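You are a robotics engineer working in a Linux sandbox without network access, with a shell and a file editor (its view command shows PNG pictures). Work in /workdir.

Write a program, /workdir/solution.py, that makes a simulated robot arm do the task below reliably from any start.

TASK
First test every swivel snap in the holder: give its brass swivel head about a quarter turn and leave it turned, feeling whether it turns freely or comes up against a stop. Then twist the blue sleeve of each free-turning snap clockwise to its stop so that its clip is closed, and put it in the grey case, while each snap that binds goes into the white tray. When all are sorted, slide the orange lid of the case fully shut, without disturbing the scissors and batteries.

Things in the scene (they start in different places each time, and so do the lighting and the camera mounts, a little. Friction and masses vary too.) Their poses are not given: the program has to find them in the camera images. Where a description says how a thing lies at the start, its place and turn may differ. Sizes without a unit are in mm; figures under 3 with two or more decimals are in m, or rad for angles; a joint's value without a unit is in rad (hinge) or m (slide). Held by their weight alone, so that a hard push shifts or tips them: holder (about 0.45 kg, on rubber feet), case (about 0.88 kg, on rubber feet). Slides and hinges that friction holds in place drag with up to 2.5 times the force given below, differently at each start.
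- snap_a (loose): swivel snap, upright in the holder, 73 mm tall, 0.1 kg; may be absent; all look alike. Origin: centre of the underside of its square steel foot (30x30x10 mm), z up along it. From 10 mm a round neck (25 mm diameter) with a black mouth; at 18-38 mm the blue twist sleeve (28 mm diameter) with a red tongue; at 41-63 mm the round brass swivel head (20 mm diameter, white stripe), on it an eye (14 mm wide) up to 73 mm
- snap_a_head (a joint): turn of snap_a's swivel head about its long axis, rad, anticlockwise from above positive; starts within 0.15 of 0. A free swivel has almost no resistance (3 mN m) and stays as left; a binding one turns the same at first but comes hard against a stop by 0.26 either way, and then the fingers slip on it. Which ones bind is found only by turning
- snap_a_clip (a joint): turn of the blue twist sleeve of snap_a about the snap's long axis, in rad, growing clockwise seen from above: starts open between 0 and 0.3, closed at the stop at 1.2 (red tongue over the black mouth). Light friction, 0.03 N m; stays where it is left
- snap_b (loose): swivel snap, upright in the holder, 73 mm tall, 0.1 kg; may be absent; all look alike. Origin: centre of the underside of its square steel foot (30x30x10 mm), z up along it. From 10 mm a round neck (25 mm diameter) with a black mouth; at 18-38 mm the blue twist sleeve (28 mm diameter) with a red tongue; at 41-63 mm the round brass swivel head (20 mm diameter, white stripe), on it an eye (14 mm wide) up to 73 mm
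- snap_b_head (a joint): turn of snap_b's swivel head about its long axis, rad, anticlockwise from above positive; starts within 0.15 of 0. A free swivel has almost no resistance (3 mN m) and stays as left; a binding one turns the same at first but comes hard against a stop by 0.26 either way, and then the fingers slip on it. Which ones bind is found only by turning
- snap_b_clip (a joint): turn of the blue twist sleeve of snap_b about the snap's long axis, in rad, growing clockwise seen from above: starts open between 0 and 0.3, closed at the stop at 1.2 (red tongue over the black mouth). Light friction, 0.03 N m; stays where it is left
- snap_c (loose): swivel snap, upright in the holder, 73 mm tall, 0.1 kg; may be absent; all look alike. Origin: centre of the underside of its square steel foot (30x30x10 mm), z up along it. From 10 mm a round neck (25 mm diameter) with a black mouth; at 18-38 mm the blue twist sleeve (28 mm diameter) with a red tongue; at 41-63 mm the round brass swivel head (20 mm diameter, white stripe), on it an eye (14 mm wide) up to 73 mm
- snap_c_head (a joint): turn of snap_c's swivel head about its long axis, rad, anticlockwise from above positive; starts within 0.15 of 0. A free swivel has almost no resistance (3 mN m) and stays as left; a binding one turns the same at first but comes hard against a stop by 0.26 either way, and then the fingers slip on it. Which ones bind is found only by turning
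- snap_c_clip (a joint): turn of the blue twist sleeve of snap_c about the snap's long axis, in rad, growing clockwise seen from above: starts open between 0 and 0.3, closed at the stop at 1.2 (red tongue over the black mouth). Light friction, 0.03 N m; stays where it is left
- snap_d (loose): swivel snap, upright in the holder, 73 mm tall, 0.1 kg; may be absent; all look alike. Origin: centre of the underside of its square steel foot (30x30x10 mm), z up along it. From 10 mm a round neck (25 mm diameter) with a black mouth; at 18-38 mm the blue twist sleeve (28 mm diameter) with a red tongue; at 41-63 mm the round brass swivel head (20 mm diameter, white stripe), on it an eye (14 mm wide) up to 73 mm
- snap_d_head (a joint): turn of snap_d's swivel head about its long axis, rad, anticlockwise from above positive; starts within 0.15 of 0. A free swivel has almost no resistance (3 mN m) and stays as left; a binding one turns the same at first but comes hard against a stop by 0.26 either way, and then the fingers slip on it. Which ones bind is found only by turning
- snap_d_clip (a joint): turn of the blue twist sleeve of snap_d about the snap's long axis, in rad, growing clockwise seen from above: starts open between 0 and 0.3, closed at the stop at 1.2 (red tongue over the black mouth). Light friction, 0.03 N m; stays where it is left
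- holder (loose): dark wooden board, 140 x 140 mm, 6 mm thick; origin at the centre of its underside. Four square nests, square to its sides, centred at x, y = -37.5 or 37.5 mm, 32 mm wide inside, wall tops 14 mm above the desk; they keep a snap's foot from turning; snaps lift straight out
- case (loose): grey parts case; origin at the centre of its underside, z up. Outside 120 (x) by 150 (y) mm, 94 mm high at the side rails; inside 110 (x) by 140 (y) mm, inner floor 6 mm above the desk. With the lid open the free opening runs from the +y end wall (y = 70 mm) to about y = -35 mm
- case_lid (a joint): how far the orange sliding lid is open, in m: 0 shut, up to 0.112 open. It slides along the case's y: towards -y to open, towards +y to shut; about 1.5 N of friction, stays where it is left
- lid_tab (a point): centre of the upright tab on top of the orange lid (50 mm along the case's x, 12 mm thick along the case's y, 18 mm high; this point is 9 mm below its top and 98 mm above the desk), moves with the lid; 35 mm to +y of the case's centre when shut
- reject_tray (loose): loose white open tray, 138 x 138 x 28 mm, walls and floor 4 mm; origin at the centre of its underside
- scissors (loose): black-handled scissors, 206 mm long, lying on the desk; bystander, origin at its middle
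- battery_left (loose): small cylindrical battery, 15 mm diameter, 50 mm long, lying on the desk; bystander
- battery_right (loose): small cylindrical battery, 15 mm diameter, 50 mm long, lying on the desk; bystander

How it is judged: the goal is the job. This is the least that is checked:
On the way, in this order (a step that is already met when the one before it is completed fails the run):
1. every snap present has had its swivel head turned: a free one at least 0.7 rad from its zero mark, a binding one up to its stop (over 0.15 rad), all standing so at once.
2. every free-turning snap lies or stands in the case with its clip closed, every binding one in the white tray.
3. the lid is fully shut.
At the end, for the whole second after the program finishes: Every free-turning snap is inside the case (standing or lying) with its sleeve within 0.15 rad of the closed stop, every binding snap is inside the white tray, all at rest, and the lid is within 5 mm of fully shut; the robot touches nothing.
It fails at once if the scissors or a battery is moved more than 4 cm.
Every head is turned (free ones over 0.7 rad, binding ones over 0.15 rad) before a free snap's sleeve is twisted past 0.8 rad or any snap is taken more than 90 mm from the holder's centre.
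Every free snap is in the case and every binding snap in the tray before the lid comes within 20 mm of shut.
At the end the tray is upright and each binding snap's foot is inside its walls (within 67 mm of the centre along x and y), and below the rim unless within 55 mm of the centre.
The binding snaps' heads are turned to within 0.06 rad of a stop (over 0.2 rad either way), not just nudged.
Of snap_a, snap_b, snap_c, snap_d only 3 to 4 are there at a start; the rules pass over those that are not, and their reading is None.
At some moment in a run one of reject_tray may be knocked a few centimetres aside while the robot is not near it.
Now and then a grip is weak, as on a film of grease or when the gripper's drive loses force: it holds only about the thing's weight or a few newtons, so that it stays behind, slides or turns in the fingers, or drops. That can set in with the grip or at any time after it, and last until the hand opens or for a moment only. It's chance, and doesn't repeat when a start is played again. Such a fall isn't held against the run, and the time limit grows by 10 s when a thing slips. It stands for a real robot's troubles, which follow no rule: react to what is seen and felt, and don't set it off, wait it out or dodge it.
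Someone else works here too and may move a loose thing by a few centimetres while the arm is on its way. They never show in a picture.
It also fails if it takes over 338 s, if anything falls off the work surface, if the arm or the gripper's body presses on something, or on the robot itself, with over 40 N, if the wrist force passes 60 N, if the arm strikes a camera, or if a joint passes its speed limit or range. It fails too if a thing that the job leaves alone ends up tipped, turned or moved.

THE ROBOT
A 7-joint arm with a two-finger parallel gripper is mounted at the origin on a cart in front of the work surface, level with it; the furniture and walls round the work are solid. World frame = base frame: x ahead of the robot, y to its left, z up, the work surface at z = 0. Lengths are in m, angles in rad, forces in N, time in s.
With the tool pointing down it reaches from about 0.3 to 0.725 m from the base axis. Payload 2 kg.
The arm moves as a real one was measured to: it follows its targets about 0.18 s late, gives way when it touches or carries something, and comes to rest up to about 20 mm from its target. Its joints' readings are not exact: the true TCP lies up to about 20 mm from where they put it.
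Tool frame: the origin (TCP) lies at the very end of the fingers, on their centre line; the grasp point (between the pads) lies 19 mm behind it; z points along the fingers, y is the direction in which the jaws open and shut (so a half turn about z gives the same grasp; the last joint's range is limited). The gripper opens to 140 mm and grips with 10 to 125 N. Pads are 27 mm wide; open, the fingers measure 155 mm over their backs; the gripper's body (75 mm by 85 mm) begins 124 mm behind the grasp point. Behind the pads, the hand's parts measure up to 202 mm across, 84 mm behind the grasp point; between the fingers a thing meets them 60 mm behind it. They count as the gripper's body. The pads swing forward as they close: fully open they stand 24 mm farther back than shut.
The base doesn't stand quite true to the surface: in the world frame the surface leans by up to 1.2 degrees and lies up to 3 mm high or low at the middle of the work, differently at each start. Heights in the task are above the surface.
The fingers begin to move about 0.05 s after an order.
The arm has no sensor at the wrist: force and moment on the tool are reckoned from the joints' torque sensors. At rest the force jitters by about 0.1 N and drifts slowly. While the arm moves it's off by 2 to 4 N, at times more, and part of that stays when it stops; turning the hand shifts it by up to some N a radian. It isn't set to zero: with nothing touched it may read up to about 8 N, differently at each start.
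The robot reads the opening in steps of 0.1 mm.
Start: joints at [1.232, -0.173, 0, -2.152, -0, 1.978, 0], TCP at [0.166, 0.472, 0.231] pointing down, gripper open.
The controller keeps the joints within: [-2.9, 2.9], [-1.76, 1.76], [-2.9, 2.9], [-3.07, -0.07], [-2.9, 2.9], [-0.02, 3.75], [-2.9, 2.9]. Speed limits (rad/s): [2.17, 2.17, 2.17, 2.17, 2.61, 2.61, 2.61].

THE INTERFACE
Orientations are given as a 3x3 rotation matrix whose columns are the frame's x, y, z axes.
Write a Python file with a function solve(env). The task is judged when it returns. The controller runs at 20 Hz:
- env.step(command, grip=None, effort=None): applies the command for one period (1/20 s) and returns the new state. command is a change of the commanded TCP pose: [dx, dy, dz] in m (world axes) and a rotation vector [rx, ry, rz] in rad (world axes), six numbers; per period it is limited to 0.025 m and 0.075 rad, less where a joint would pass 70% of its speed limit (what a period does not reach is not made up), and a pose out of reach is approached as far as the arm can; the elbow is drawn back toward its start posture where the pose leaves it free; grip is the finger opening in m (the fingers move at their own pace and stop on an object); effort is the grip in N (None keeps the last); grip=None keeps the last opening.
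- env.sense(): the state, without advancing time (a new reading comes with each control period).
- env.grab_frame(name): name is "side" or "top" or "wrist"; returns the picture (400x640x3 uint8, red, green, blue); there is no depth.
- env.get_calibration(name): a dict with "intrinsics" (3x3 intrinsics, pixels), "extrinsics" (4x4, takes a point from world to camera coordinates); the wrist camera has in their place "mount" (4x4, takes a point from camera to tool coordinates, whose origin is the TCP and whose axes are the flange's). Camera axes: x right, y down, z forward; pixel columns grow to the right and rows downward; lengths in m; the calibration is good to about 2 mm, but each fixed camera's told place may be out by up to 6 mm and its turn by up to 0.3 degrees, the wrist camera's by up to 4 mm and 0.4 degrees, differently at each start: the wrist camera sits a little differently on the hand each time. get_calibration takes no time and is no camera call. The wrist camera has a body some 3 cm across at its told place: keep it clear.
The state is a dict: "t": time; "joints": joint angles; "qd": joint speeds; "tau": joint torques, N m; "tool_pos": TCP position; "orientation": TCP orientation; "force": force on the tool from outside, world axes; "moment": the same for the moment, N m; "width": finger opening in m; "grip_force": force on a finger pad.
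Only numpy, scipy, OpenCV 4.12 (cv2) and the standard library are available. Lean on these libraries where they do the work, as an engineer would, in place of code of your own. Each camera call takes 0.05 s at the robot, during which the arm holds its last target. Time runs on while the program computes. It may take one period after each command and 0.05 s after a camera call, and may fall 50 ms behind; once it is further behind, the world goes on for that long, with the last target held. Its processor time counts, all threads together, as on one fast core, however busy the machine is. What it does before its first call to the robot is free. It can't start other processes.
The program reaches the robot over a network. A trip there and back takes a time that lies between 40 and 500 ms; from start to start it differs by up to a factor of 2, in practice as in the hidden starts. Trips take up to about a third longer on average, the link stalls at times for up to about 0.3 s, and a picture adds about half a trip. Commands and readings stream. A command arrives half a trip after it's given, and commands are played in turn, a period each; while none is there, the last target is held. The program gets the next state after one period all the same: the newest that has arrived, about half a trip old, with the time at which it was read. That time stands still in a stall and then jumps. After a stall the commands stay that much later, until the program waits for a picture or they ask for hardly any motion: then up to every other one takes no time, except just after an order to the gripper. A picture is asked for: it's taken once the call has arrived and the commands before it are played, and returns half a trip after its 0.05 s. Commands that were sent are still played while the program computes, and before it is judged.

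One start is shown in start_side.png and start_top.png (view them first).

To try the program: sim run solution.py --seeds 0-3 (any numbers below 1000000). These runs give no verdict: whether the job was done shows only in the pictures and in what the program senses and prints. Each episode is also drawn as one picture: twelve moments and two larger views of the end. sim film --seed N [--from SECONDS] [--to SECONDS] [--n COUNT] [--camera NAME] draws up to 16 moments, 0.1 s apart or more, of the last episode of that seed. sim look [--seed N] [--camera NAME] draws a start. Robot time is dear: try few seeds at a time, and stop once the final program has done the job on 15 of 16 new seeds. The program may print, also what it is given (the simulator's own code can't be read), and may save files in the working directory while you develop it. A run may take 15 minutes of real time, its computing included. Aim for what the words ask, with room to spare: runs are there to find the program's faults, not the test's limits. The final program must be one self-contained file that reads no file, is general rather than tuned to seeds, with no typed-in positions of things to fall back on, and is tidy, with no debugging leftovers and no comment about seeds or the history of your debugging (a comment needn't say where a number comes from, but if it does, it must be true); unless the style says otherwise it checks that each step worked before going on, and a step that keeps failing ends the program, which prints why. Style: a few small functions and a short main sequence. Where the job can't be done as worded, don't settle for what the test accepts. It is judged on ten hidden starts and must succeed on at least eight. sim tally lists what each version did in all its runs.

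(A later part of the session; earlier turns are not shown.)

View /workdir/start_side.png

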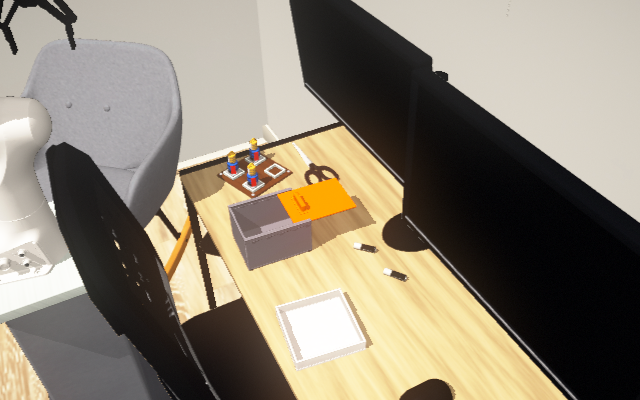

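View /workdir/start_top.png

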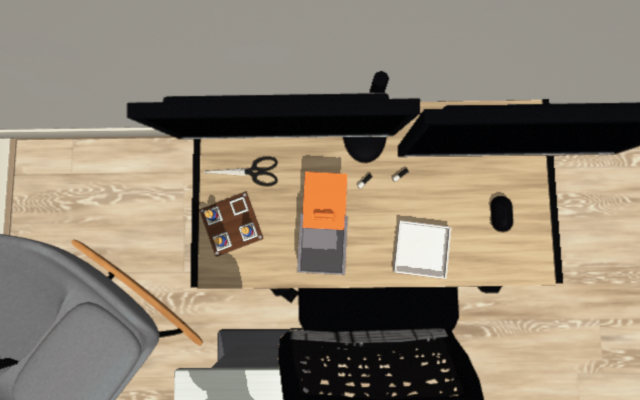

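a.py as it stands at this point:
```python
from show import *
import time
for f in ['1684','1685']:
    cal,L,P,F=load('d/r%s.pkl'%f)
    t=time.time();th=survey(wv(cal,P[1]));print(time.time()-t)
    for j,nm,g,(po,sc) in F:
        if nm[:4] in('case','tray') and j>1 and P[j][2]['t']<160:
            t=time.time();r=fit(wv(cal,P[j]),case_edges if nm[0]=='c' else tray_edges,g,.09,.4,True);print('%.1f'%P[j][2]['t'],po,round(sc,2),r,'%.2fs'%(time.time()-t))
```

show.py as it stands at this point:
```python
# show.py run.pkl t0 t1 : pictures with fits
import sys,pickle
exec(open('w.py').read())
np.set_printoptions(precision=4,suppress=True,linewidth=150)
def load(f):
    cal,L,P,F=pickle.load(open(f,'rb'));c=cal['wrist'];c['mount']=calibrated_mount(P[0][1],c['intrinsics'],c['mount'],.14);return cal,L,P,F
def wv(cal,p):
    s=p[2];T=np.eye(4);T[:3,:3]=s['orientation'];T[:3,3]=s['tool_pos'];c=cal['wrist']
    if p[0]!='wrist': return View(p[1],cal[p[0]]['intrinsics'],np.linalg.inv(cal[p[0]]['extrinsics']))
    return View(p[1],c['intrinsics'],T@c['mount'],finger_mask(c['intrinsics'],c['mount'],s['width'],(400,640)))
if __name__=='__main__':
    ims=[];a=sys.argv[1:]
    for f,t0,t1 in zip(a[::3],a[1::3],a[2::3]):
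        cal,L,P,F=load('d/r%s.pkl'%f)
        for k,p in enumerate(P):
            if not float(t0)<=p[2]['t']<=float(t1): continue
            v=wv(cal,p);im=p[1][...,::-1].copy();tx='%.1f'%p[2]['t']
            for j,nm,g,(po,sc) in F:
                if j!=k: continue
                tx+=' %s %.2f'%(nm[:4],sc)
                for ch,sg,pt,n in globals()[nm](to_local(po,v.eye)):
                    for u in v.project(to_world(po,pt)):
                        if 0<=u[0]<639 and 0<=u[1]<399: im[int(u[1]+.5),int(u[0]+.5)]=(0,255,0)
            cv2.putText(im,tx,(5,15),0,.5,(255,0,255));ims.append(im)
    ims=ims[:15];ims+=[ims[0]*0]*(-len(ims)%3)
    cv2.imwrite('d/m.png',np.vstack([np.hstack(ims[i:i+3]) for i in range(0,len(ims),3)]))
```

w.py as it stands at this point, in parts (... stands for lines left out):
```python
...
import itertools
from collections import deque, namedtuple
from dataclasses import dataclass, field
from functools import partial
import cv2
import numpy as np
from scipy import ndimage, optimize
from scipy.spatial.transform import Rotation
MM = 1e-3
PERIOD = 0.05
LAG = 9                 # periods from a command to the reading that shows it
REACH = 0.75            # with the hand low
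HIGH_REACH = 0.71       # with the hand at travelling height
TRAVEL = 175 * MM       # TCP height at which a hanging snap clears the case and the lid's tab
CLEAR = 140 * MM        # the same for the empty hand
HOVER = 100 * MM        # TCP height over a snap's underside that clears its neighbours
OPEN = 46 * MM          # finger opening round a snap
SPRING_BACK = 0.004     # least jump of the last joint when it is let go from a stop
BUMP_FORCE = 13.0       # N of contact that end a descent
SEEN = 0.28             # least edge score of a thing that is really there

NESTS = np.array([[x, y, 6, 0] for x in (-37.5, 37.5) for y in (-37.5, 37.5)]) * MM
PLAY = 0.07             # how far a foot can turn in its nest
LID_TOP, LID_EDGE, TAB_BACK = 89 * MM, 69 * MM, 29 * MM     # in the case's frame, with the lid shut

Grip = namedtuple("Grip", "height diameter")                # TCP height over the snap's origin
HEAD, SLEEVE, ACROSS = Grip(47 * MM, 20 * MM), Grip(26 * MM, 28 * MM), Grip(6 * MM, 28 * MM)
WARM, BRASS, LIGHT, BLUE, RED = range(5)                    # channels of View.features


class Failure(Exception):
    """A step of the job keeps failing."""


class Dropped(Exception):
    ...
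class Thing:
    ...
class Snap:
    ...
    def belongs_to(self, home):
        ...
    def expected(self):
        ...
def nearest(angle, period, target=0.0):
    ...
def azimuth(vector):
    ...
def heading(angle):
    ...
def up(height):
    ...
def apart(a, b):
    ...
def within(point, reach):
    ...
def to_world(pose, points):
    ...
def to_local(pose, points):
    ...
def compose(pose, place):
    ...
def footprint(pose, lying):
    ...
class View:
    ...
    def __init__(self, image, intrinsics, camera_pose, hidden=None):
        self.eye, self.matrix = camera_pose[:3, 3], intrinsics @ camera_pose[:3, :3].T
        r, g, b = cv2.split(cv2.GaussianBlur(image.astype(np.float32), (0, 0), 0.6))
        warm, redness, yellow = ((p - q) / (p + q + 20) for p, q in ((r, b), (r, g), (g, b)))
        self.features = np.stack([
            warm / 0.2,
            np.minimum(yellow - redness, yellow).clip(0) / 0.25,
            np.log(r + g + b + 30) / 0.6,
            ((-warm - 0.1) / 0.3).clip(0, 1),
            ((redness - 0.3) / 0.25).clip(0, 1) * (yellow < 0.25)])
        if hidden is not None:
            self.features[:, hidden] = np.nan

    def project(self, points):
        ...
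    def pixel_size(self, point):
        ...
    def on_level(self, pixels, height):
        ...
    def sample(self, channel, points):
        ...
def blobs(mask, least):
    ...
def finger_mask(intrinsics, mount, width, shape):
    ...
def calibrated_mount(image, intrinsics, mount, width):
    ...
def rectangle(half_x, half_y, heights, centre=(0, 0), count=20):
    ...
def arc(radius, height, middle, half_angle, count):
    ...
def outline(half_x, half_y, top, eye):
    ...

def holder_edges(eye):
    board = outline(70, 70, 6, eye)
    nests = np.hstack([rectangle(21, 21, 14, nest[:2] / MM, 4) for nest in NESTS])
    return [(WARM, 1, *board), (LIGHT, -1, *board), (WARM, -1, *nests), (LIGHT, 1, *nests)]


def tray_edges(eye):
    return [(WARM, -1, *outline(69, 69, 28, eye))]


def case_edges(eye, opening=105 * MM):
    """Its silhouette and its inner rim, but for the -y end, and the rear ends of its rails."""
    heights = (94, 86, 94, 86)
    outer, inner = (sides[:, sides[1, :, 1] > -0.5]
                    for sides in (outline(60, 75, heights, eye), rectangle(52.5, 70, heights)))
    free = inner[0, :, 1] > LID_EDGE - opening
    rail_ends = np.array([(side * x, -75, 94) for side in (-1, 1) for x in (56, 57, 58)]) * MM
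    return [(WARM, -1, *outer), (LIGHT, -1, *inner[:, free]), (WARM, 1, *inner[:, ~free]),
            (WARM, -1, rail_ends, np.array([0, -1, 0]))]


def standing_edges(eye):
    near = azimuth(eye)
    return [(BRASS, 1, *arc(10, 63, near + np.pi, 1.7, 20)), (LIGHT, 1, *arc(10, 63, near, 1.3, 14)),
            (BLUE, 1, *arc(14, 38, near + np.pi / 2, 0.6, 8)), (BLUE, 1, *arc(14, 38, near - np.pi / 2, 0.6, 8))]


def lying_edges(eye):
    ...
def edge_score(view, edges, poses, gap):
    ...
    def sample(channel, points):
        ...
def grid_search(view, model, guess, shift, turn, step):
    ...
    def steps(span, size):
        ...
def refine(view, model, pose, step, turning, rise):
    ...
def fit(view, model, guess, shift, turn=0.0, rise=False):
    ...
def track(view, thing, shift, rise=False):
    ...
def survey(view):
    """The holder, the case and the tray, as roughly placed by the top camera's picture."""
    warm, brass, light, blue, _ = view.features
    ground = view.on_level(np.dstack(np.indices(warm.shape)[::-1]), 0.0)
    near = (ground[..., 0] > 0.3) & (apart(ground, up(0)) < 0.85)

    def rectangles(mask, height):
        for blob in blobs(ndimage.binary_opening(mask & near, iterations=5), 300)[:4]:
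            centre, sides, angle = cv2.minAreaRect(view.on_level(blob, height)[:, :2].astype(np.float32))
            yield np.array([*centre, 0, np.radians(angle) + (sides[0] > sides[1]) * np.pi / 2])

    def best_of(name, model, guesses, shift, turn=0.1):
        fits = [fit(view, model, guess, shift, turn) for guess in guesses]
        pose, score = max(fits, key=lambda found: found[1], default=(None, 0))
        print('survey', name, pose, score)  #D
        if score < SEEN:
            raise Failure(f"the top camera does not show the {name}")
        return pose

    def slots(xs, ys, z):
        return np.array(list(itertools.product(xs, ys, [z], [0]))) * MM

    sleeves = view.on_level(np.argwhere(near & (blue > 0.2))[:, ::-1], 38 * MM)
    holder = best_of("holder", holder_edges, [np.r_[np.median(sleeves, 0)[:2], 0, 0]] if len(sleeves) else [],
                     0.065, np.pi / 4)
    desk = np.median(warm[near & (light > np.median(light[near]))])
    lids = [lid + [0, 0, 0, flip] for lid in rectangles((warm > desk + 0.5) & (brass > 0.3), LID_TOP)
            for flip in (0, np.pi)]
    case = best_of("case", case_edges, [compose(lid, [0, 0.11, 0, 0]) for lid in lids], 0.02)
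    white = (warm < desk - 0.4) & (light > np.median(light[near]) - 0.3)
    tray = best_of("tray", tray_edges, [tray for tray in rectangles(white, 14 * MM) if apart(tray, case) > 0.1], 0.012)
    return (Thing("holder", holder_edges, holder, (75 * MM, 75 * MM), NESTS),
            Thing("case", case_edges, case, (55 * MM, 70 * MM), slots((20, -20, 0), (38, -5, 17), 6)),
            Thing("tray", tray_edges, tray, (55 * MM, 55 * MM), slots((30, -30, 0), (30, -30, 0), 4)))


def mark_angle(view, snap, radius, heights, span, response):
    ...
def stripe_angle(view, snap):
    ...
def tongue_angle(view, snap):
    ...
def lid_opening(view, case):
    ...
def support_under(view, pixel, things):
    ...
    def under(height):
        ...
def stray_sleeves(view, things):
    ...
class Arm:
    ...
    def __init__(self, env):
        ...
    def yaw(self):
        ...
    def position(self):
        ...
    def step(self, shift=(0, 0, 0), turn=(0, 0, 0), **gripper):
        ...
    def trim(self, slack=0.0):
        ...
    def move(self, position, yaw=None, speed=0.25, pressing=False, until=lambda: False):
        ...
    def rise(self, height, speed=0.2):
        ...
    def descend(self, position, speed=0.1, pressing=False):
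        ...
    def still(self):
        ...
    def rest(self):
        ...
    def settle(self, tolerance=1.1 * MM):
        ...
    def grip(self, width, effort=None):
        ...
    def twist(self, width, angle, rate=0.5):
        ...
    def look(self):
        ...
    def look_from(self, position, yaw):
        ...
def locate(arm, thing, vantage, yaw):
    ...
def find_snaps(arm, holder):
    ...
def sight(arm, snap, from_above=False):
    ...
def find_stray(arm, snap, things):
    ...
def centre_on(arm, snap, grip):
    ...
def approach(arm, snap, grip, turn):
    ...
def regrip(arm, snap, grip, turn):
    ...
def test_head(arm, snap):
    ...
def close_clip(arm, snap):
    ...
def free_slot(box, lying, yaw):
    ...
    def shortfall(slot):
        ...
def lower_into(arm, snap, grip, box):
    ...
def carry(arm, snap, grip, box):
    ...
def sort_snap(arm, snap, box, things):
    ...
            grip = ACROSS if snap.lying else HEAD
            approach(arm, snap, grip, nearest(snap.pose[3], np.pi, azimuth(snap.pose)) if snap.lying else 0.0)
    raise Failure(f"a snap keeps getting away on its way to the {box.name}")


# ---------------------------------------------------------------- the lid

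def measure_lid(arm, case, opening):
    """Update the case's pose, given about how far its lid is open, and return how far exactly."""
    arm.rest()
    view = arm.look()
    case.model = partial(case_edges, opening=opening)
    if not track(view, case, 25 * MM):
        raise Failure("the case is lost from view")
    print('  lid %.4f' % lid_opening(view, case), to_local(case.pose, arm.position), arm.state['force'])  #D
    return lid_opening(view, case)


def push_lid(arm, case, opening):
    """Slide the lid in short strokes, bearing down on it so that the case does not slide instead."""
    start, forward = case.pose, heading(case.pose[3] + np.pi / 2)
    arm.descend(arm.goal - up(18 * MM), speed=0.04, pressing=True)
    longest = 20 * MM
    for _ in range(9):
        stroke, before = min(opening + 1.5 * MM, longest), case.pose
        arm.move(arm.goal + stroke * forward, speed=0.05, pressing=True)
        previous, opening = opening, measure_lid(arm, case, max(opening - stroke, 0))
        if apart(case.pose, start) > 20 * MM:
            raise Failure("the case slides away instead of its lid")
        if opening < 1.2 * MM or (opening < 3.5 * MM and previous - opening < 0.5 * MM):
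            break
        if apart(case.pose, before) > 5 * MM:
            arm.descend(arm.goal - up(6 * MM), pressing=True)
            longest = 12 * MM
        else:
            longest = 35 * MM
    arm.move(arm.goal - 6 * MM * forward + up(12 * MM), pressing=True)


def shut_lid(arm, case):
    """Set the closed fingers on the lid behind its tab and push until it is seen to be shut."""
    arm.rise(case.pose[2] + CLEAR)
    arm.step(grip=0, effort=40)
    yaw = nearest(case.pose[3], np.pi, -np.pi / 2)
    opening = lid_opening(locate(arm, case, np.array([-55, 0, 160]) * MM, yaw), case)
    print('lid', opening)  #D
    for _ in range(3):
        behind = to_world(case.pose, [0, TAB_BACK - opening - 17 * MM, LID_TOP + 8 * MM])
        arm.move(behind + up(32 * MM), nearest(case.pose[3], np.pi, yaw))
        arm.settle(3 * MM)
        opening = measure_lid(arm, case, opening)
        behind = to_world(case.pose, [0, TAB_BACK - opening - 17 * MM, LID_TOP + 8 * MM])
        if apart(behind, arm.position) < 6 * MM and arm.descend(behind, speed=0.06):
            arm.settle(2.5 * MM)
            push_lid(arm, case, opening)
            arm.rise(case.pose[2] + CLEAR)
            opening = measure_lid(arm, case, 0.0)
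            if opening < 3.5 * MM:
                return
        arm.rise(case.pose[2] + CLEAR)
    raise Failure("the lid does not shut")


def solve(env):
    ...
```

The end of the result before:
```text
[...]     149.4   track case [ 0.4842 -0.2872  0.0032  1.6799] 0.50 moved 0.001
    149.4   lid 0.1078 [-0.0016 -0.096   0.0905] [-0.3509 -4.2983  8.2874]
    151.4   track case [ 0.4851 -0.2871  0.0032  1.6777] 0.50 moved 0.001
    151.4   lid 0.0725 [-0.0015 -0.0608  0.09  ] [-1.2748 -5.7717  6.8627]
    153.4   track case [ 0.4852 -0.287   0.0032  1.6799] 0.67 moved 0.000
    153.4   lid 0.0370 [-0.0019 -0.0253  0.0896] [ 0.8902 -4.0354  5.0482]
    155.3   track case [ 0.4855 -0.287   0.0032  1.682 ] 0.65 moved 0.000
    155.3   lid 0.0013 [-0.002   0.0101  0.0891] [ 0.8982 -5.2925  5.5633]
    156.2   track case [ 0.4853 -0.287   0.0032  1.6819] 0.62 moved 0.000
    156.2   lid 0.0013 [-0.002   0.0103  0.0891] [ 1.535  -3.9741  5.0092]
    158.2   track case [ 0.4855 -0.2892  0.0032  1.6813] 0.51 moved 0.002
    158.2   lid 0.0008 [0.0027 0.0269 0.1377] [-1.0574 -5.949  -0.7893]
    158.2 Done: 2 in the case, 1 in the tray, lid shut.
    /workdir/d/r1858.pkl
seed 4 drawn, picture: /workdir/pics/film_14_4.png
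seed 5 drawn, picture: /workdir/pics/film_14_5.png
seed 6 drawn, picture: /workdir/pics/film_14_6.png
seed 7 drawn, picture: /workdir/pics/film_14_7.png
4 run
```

```bash
cd /workdir; sed -i 's/im\[int(u\[1\]+.5),int(u\[0\]+.5)\]=(0,255,0)/cv2.circle(im,(int(u[0]+.5),int(u[1]+.5)),1,(0,255,0) if ch==0 else (255,0,0))/' show.py; python3 show.py 1855 135 139 1857 99 103 1857 141 149 1854 121 125 1858 67 70 1858 101 102
```

View /workdir/d/m.png

```text
mount [ 3.0902  1.2315 -1.0619]
mount [-0.0853  1.3357  2.9973]
mount [-0.0853  1.3357  2.9973]
mount [ 1.1     0.2597 -2.3489]
mount [-0.1812 -0.7053  1.012 ]
mount [-0.1812 -0.7053  1.012 ]
```

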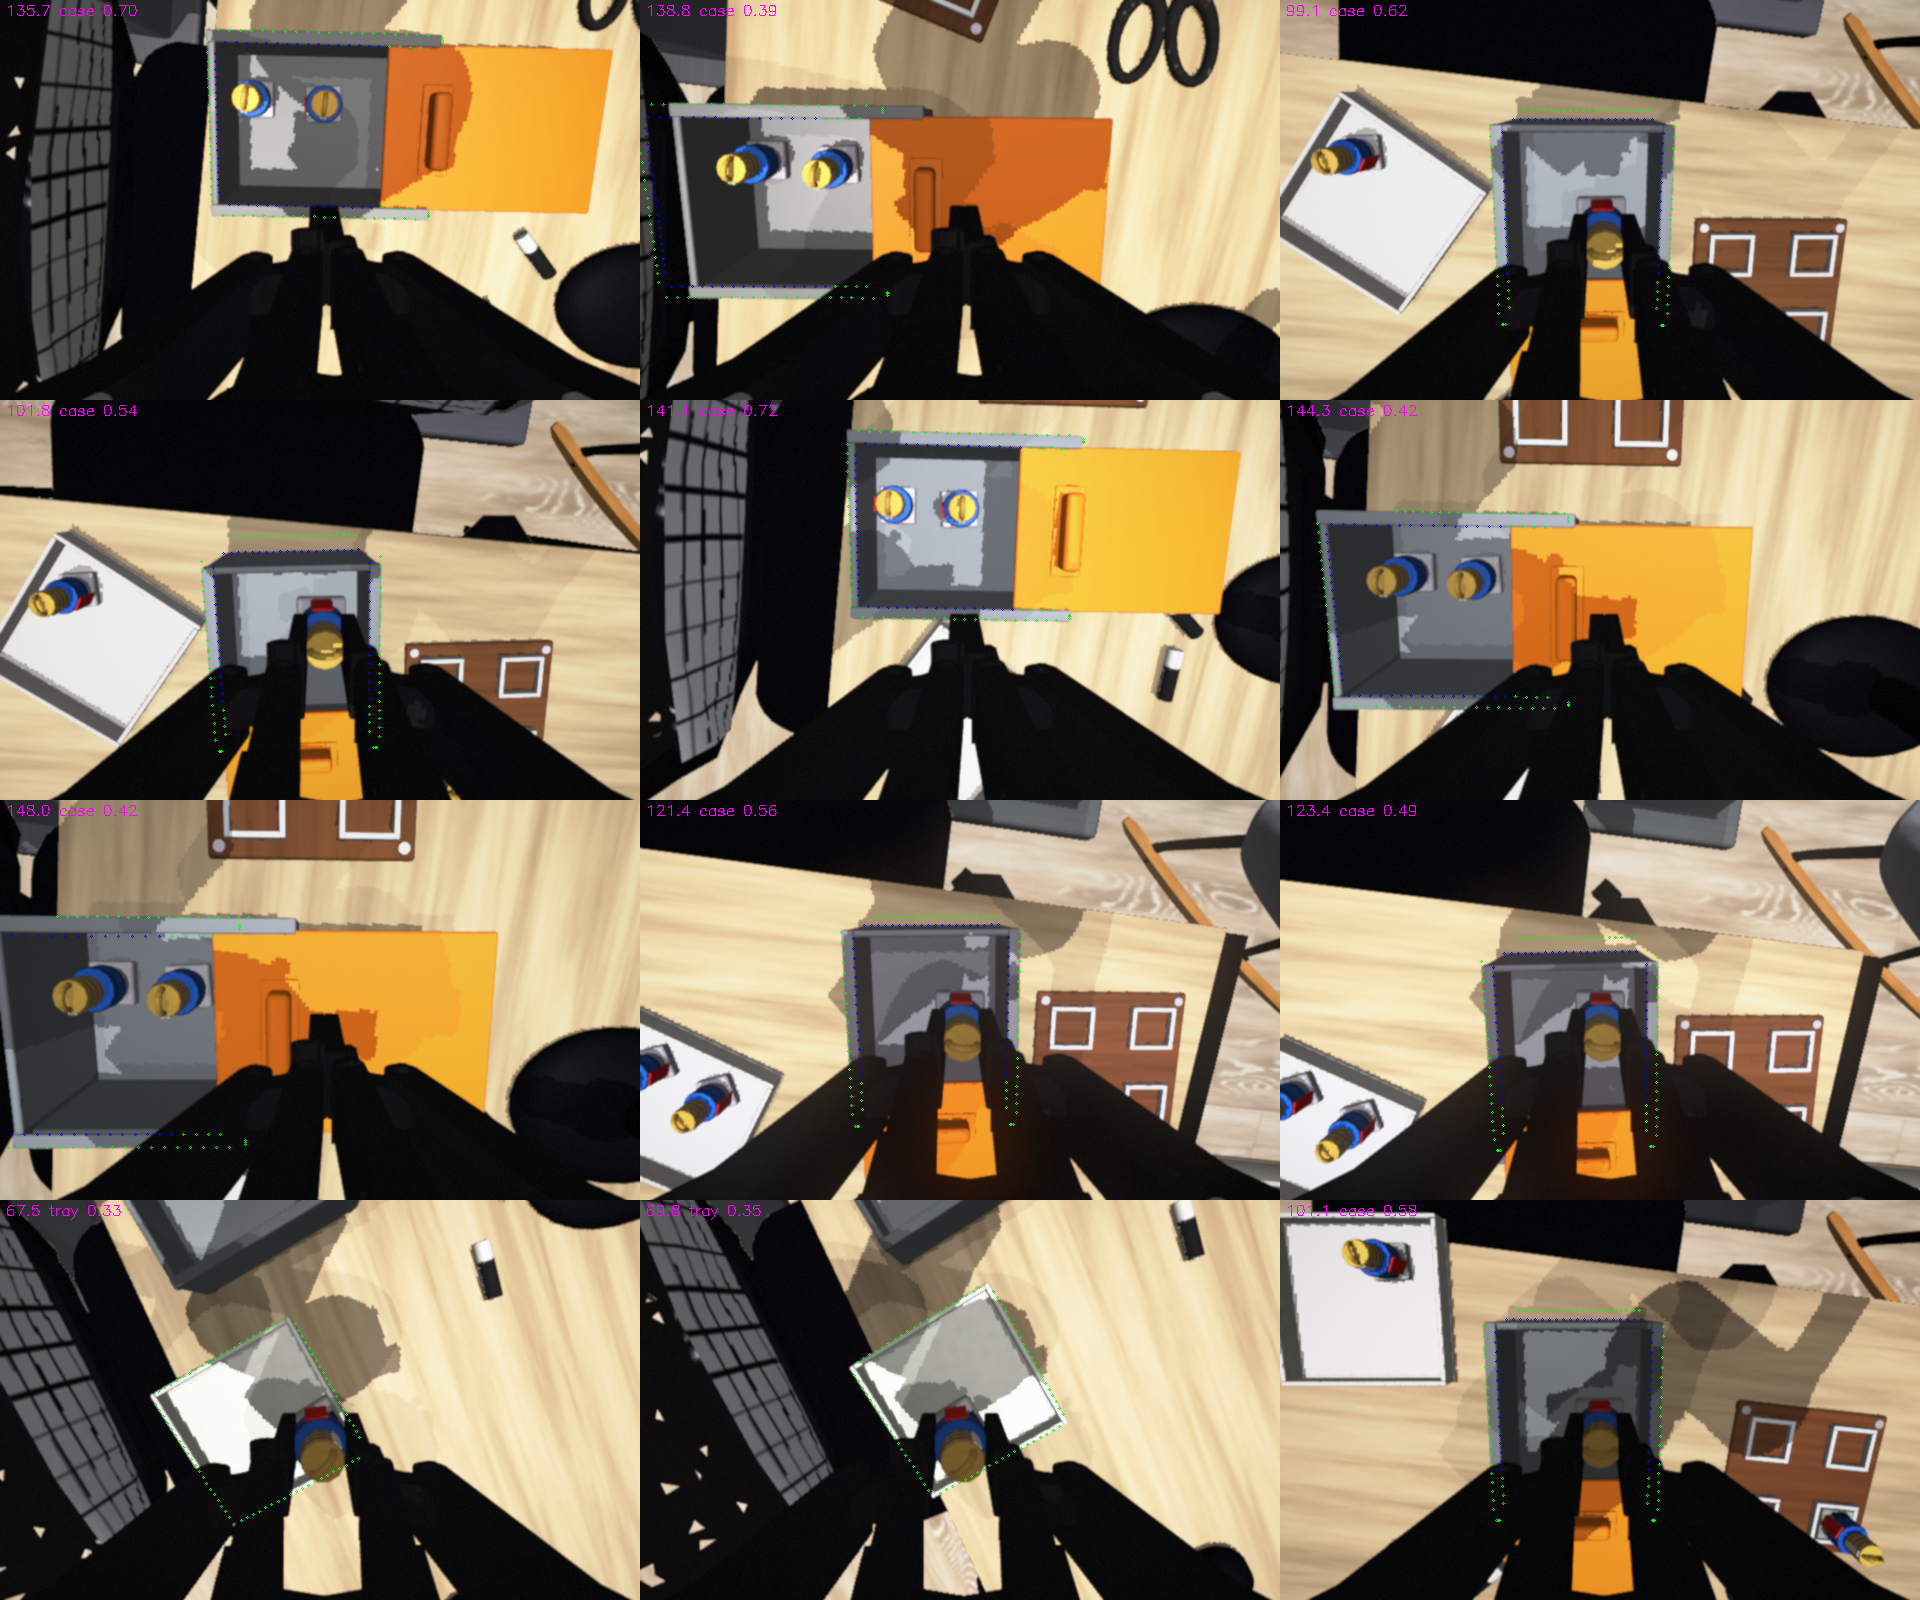

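```bash
cd /workdir; python3 - <<'E'
s=open('w.py').read()
s=s.replace("WARM, BRASS, LIGHT, BLUE, RED = range(5)                    #","WARM, BRASS, LIGHT, GREY, BLUE, RED = range(6)              #")
s=s.replace('''        self.features = np.stack([
            warm / 0.2,
            np.minimum(yellow - redness, yellow).clip(0) / 0.25,
            np.log(r + g + b + 30) / 0.6,
''','''        light = np.log(r + g + b + 30) / 0.6
        self.features = np.stack([
            warm / 0.2,
            np.minimum(yellow - redness, yellow).clip(0) / 0.25,
            light,
            light - 18 * warm.clip(0.04, 0.25),
''')
s=s.replace("warm, brass, light, blue, _ = view.features","warm, brass, light, _, blue, _ = view.features")
a=s.index('def tray_edges');b=s.index('def standing_edges')
s=s[:a]+'''def tray_edges(eye):
    return [(GREY, 1, *outline(69, 69, 28, eye))]


def case_edges(eye):
    """Its silhouette and its inner rim, but for the -y end, and the rear ends of its rails."""
    heights = (94, 86, 94, 86)
    outer, inner = (sides[:, sides[1, :, 1] > -0.5]
                    for sides in (outline(60, 75, heights, eye), rectangle(52.5, 70, heights)))
    rail_ends = np.array([(side * x, -75, 94) for side in (-1, 1) for x in np.linspace(55, 58, 8)]) * MM
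    return [(GREY, 1, *outer), (GREY, -1, *inner), (GREY, 1, rail_ends, np.array([0, -1, 0]))]


'''+s[b:]
s=s.replace('''def measure_lid(arm, case, opening):
    """Update the case's pose, given about how far its lid is open, and return how far exactly."""''','''def measure_lid(arm, case):
    """Update the case's pose and return how far its lid is open."""''').replace("    case.model = partial(case_edges, opening=opening)\n","")
s=s.replace("measure_lid(arm, case, max(opening - stroke, 0))","measure_lid(arm, case)").replace("measure_lid(arm, case, opening)","measure_lid(arm, case)").replace("measure_lid(arm, case, 0.0)","measure_lid(arm, case)")
s=s.replace("longest = 20 * MM","longest = 28 * MM")
s=s.replace('''    arm.move(arm.goal - 6 * MM * forward + up(12 * MM), pressing=True)
''','''    arm.move(arm.position + up(4 * MM), pressing=True)
''')
open('w.py','w').write(s)
E
cat > a.py <<'E'
from show import *
import time,sys
for f in sys.argv[1:]:
    cal,L,P,F=load('d/r%s.pkl'%f)
    th=survey(wv(cal,P[1]));G={'c':th[1].pose,'t':th[2].pose}
    for j,nm,g,(po,sc) in F:
        if nm[:4] in('case','tray') and j>1:
            v=wv(cal,P[j]);big=P[j][2]['tool_pos'][2]>.15;r=fit(v,case_edges if nm[0]=='c' else tray_edges,G[nm[0]],.09 if big else .025,.4 if big else .14,big);G[nm[0]]=r[0]
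            try: lo=lid_opening(v,Thing('',0,r[0],0,0)) if nm[0]=='c' else 0
            except Failure: lo=-1
            print('%.1f'%P[j][2]['t'],nm[:4],po,'%.2f'%sc,r[0],'%.2f lid %.4f'%(r[1],lo))
E
python3 a.py 1854 1855 1857 1858 1685
```

```text
mount [ 1.1     0.2597 -2.3489]
survey holder [0.497  0.0147 0.     0.1041] 0.6660450829399956
survey case [ 0.4627 -0.1524  0.      1.7035] 0.7124869402717141
survey tray [ 0.5819 -0.3751  0.      2.7732] 0.8922578811645507
62.5 tray [ 0.5853 -0.3967  0.0068  2.7534] 0.51 [ 0.5854 -0.3967  0.0072  2.7522] 0.95 lid 0.0000
65.0 tray [ 0.5846 -0.3973  0.0068  2.7578] 0.52 [ 0.5848 -0.3971  0.0068  2.7569] 0.93 lid 0.0000
71.7 tray [ 0.585  -0.3953  0.0068  2.759 ] 0.51 [ 0.5852 -0.3952  0.0068  2.7605] 0.96 lid 0.0000
89.3 tray [ 0.5851 -0.3962  0.0067  2.7506] 0.46 [ 0.5851 -0.396   0.008   2.7486] 0.89 lid 0.0000
92.1 tray [ 0.585  -0.3972  0.0067  2.7543] 0.51 [ 0.5851 -0.3972  0.0073  2.7528] 0.94 lid 0.0000
98.8 tray [ 0.5857 -0.3955  0.0067  2.7567] 0.51 [ 0.5855 -0.3954  0.0073  2.7531] 0.95 lid 0.0000
121.4 case [ 0.465  -0.1704  0.0094  1.6918] 0.56 [ 0.4722 -0.1694  0.0099  1.6968] 0.62 lid 0.1048
123.4 case [ 0.4606 -0.171   0.0094  1.6928] 0.49 [ 0.4726 -0.1691  0.0103  1.6975] 0.58 lid 0.1040
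129.8 case [ 0.4581 -0.1692  0.0094  1.6968] 0.45 [ 0.4725 -0.167   0.0103  1.701 ] 0.54 lid 0.1035
132.6 case [ 0.471  -0.1693  0.0077  1.6927] 0.71 [ 0.4706 -0.1693  0.0073  1.6969] 0.86 lid 0.1070
135.8 case [ 0.4704 -0.1672  0.0077  1.6936] 0.52 [ 0.4699 -0.1676  0.0073  1.6956] 0.65 lid 0.1100
139.4 case [ 0.4696 -0.1665  0.0077  1.6953] 0.44 [ 0.4689 -0.1664  0.0073  1.7001] 0.65 lid 0.1043
141.4 case [ 0.4703 -0.1662  0.0077  1.6912] 0.40 [ 0.4699 -0.1671  0.0073  1.6826] 0.64 lid 0.0688
143.2 case [ 0.4704 -0.166   0.0077  1.6928] 0.48 [ 0.4701 -0.1658  0.0073  1.6949] 0.69 lid 0.0340
145.0 case [ 0.4706 -0.166   0.0077  1.6956] 0.61 [ 0.4708 -0.1657  0.0073  1.6955] 0.76 lid 0.0010
145.9 case [ 0.4705 -0.1659  0.0077  1.6963] 0.59 [ 0.4708 -0.1655  0.0073  1.6981] 0.74 lid 0.0008
148.0 case [ 0.4698 -0.1677  0.0077  1.692 ] 0.54 [ 0.4699 -0.1667  0.0073  1.6907] 0.74 lid 0.0003
mount [ 3.0902  1.2315 -1.0619]
survey holder [ 0.5076 -0.0259  0.     -0.2609] 0.6759417321946886
survey case [ 0.4599 -0.2342  0.      1.6853] 0.752082488116096
survey tray [ 0.514  -0.4905  0.      1.4224] 0.944254207611084
61.9 tray [ 0.5722 -0.5287 -0.0008  1.4108] 0.48 [ 0.5723 -0.5292  0.0001  1.4123] 0.81 lid 0.0000
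63.6 tray [ 0.5725 -0.5286 -0.0008  1.4069] 0.44 [ 0.5721 -0.5285  0.0008  1.4067] 0.80 lid 0.0000
66.0 tray [ 0.5732 -0.5273 -0.0008  1.4034] 0.53 [ 0.5737 -0.5277 -0.0017  1.405 ] 0.97 lid 0.0000
72.0 tray [ 0.5734 -0.5265 -0.0008  1.406 ] 0.54 [ 0.5737 -0.5271 -0.0017  1.4039] 0.97 lid 0.0000
93.7 case [ 0.4623 -0.25    0.005   1.668 ] 0.60 [ 0.4627 -0.2501  0.0044  1.6662] 0.72 lid 0.1075
95.8 case [ 0.4516 -0.2506  0.005   1.6678] 0.60 [ 0.468  -0.2489  0.0052  1.6683] 0.65 lid 0.1010
104.5 case [ 0.449  -0.2497  0.005   1.6742] 0.54 [ 0.4726 -0.2476  0.0052  1.6663] 0.55 lid 0.0970
123.7 case [ 0.4615 -0.2511  0.0041  1.669 ] 0.61 [ 0.4622 -0.251   0.0033  1.6674] 0.71 lid 0.1080
126.6 case [ 0.4618 -0.2496  0.0041  1.6666] 0.79 [ 0.4616 -0.2497  0.0045  1.6643] 0.95 lid 0.0823
132.4 case [ 0.4618 -0.2483  0.0041  1.6678] 0.79 [ 0.4617 -0.2483  0.0045  1.6672] 0.95 lid 0.1095
135.7 case [ 0.461  -0.2498  0.0022  1.6666] 0.70 [ 0.4606 -0.2498  0.0024  1.6681] 0.92 lid 0.1113
138.8 case [ 0.4386 -0.2491  0.0022  1.6765] 0.39 [ 0.4596 -0.2468  0.0024  1.6733] 0.76 lid 0.1140
mount [-0.0853  1.3357  2.9973]
survey holder [ 0.5251 -0.1399  0.      0.1109] 0.569317552778456
survey case [ 0.4618 -0.3199  0.      1.6842] 0.6852879243738511
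survey tray [ 0.4804 -0.5381  0.      2.6173] 0.9362991333007813
68.8 tray [ 0.4729 -0.5123  0.0064  2.5907] 0.49 [ 0.4731 -0.5122  0.0073  2.5926] 0.89 lid 0.0000
71.3 tray [ 0.4714 -0.5133  0.0064  2.5999] 0.51 [ 0.4713 -0.5133  0.0079  2.5975] 0.93 lid 0.0000
77.3 tray [ 0.473  -0.5115  0.0064  2.5962] 0.52 [ 0.4728 -0.5112  0.0079  2.595 ] 0.94 lid 0.0000
99.1 case [ 0.4531 -0.3337  0.0111  1.6644] 0.62 [ 0.4603 -0.333   0.0115  1.6607] 0.71 lid 0.1035
101.8 case [ 0.4473 -0.334   0.0111  1.6702] 0.54 [ 0.4732 -0.3312  0.0126  1.6701] 0.52 lid 0.0890
108.3 case [ 0.4451 -0.3335  0.0111  1.665 ] 0.49 [ 0.4599 -0.3315  0.0126  1.6728] 0.56 lid 0.1018
129.7 case [ 0.4598 -0.3341  0.0101  1.6635] 0.59 [ 0.4595 -0.3342  0.0106  1.6641] 0.70 lid 0.1033
132.4 case [ 0.4612 -0.3325  0.0101  1.6637] 0.69 [ 0.4611 -0.3325  0.0113  1.6629] 0.83 lid 0.1040
138.0 case [ 0.461  -0.332   0.0101  1.6647] 0.67 [ 0.4608 -0.3319  0.0113  1.6642] 0.81 lid 0.1035
141.1 case [ 0.4596 -0.3331  0.0079  1.6636] 0.72 [ 0.4595 -0.3331  0.0086  1.6634] 0.87 lid 0.1053
144.3 case [ 0.4579 -0.3309  0.0079  1.6658] 0.42 [ 0.4582 -0.3312  0.0086  1.6643] 0.62 lid 0.1090
148.0 case [ 0.4348 -0.3332  0.0079  1.6675] 0.42 [ 0.4575 -0.3303  0.0086  1.6718] 0.61 lid 0.1065
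mount [-0.1812 -0.7053  1.012 ]
survey holder [ 0.5358 -0.0573  0.      0.0146] 0.6677918963962131
survey case [ 0.487  -0.2737  0.      1.6984] 0.7867117489085478
survey tray [ 0.4744 -0.4793  0.      1.6968] 0.958241081237793
67.5 tray [ 0.4151 -0.4817 -0.0018  1.682 ] 0.33 [ 0.415  -0.4812  0.0018  1.6841] 0.91 lid 0.0000
69.8 tray [ 0.4142 -0.482  -0.002   1.6761] 0.35 [ 0.4138 -0.4816  0.0006  1.6749] 0.91 lid 0.0000
72.0 tray [ 0.4145 -0.4821 -0.002   1.6786] 0.36 [ 0.4135 -0.4815  0.0022  1.6761] 0.88 lid 0.0000
78.1 tray [ 0.4153 -0.4807 -0.002   1.6787] 0.39 [ 0.4145 -0.4801  0.0022  1.6776] 0.97 lid 0.0000
101.1 case [ 0.4803 -0.29    0.0057  1.6798] 0.58 [ 0.49   -0.289   0.0069  1.6789] 0.61 lid 0.1033
103.4 case [ 0.4749 -0.2907  0.0057  1.6825] 0.52 [ 0.4966 -0.2883  0.0066  1.6799] 0.52 lid 0.0955
109.7 case [ 0.4729 -0.2891  0.0057  1.6954] 0.47 [ 0.4883 -0.2877  0.0066  1.6878] 0.54 lid 0.1040
130.9 case [ 0.4782 -0.2915  0.0047  1.6779] 0.58 [ 0.4924 -0.29    0.0061  1.6727] 0.59 lid 0.1003
133.7 case [ 0.4865 -0.2898  0.0047  1.6795] 0.72 [ 0.4863 -0.2897  0.0067  1.6806] 0.85 lid 0.0773
139.6 case [ 0.4869 -0.2884  0.0047  1.6797] 0.74 [ 0.4867 -0.2882  0.0067  1.6805] 0.86 lid 0.1070
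142.6 case [ 0.4856 -0.29    0.0032  1.6804] 0.63 [ 0.4856 -0.29    0.0038  1.6795] 0.75 lid 0.1085
145.9 case [ 0.485  -0.2882  0.0032  1.6772] 0.52 [ 0.4855 -0.2879  0.0038  1.6749] 0.76 lid 0.1110
149.4 case [ 0.4842 -0.2872  0.0032  1.6799] 0.50 [ 0.485  -0.2866  0.0038  1.6786] 0.64 lid 0.1070
151.4 case [ 0.4851 -0.2871  0.0032  1.6777] 0.50 [ 0.4852 -0.2866  0.0038  1.6816] 0.76 lid 0.0725
153.4 case [ 0.4852 -0.287   0.0032  1.6799] 0.67 [ 0.4853 -0.2865  0.0038  1.6832] 0.81 lid 0.0370
155.3 case [ 0.4855 -0.287   0.0032  1.682 ] 0.65 [ 0.4861 -0.2864  0.0038  1.6845] 0.86 lid 0.0010
156.2 case [ 0.4853 -0.287   0.0032  1.6819] 0.62 [ 0.4859 -0.2865  0.0038  1.6847] 0.85 lid 0.0008
158.2 case [ 0.4855 -0.2892  0.0032  1.6813] 0.51 [ 0.4858 -0.2885  0.0038  1.6792] 0.75 lid 0.0005
mount [-0.0853  1.3357  2.9973]
survey holder [ 0.5251 -0.1399  0.      0.1109] 0.569317552778456
survey case [ 0.4618 -0.3199  0.      1.6842] 0.6852879243738511
survey tray [ 0.4804 -0.5381  0.      2.6173] 0.9362991333007813
71.0 tray [ 0.4729 -0.5122  0.0061  2.5921] 0.48 [ 0.473  -0.5121  0.0074  2.5938] 0.89 lid 0.0000
106.2 case [ 0.4607 -0.333   0.0109  1.6679] 0.60 [ 0.4603 -0.3331  0.0116  1.6673] 0.73 lid 0.1035
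135.7 case [ 0.4602 -0.3342  0.0097  1.6612] 0.62 [ 0.4598 -0.3342  0.0103  1.6598] 0.74 lid 0.0670
148.5 case [ 0.3903 -0.3393  0.0085  1.6558] 0.26 [ 0.4593 -0.3331  0.0085  1.6643] 0.87 lid 0.1053
149.9 case [ 0.4596 -0.3339  0.0083  1.6601] 0.67 [ 0.4592 -0.3339  0.0086  1.6645] 0.87 lid 0.1053
157.5 case [ 0.4602 -0.3293  0.0083  1.6618] 0.43 [ 0.4595 -0.3297  0.0086  1.6622] 0.92 lid 0.0228
159.9 case [ 0.4605 -0.3303  0.0083  1.665 ] 0.66 [ 0.4602 -0.33    0.0086  1.6689] 0.95 lid 0.0010
161.7 case [ 0.4604 -0.3325  0.0083  1.6621] 0.66 [ 0.46   -0.3319  0.0086  1.6635] 0.96 lid 0.0008
165.9 case [ 0.4604 -0.3295  0.0083  1.663 ] 0.54 [ 0.4602 -0.3298  0.0086  1.6684] 0.96 lid 0.0010
167.2 case [ 0.4604 -0.3304  0.0083  1.6621] 0.59 [ 0.4603 -0.3303  0.0086  1.6686] 0.96 lid 0.0010
169.1 case [ 0.4603 -0.3317  0.0083  1.6591] 0.61 [ 0.46   -0.3317  0.0086  1.6616] 0.97 lid 0.0010
173.8 case [ 0.4604 -0.3299  0.0083  1.6626] 0.54 [ 0.4602 -0.3297  0.0086  1.6689] 0.96 lid 0.0010
175.1 case [ 0.4604 -0.3303  0.0083  1.6632] 0.60 [ 0.4603 -0.3301  0.0086  1.6703] 0.96 lid 0.0010
177.1 case [ 0.4604 -0.3324  0.0083  1.6614] 0.60 [ 0.46   -0.3318  0.0086  1.6628] 0.97 lid 0.0010
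181.5 case [ 0.4604 -0.33    0.0083  1.6629] 0.60 [ 0.4603 -0.3298  0.0086  1.67  ] 0.96 lid 0.0010
182.8 case [ 0.4604 -0.33    0.0083  1.664 ] 0.62 [ 0.4603 -0.3298  0.0086  1.6711] 0.96 lid 0.0010
184.7 case [ 0.4603 -0.3319  0.0083  1.6605] 0.61 [ 0.4601 -0.3317  0.0086  1.6646] 0.97 lid 0.0008
```

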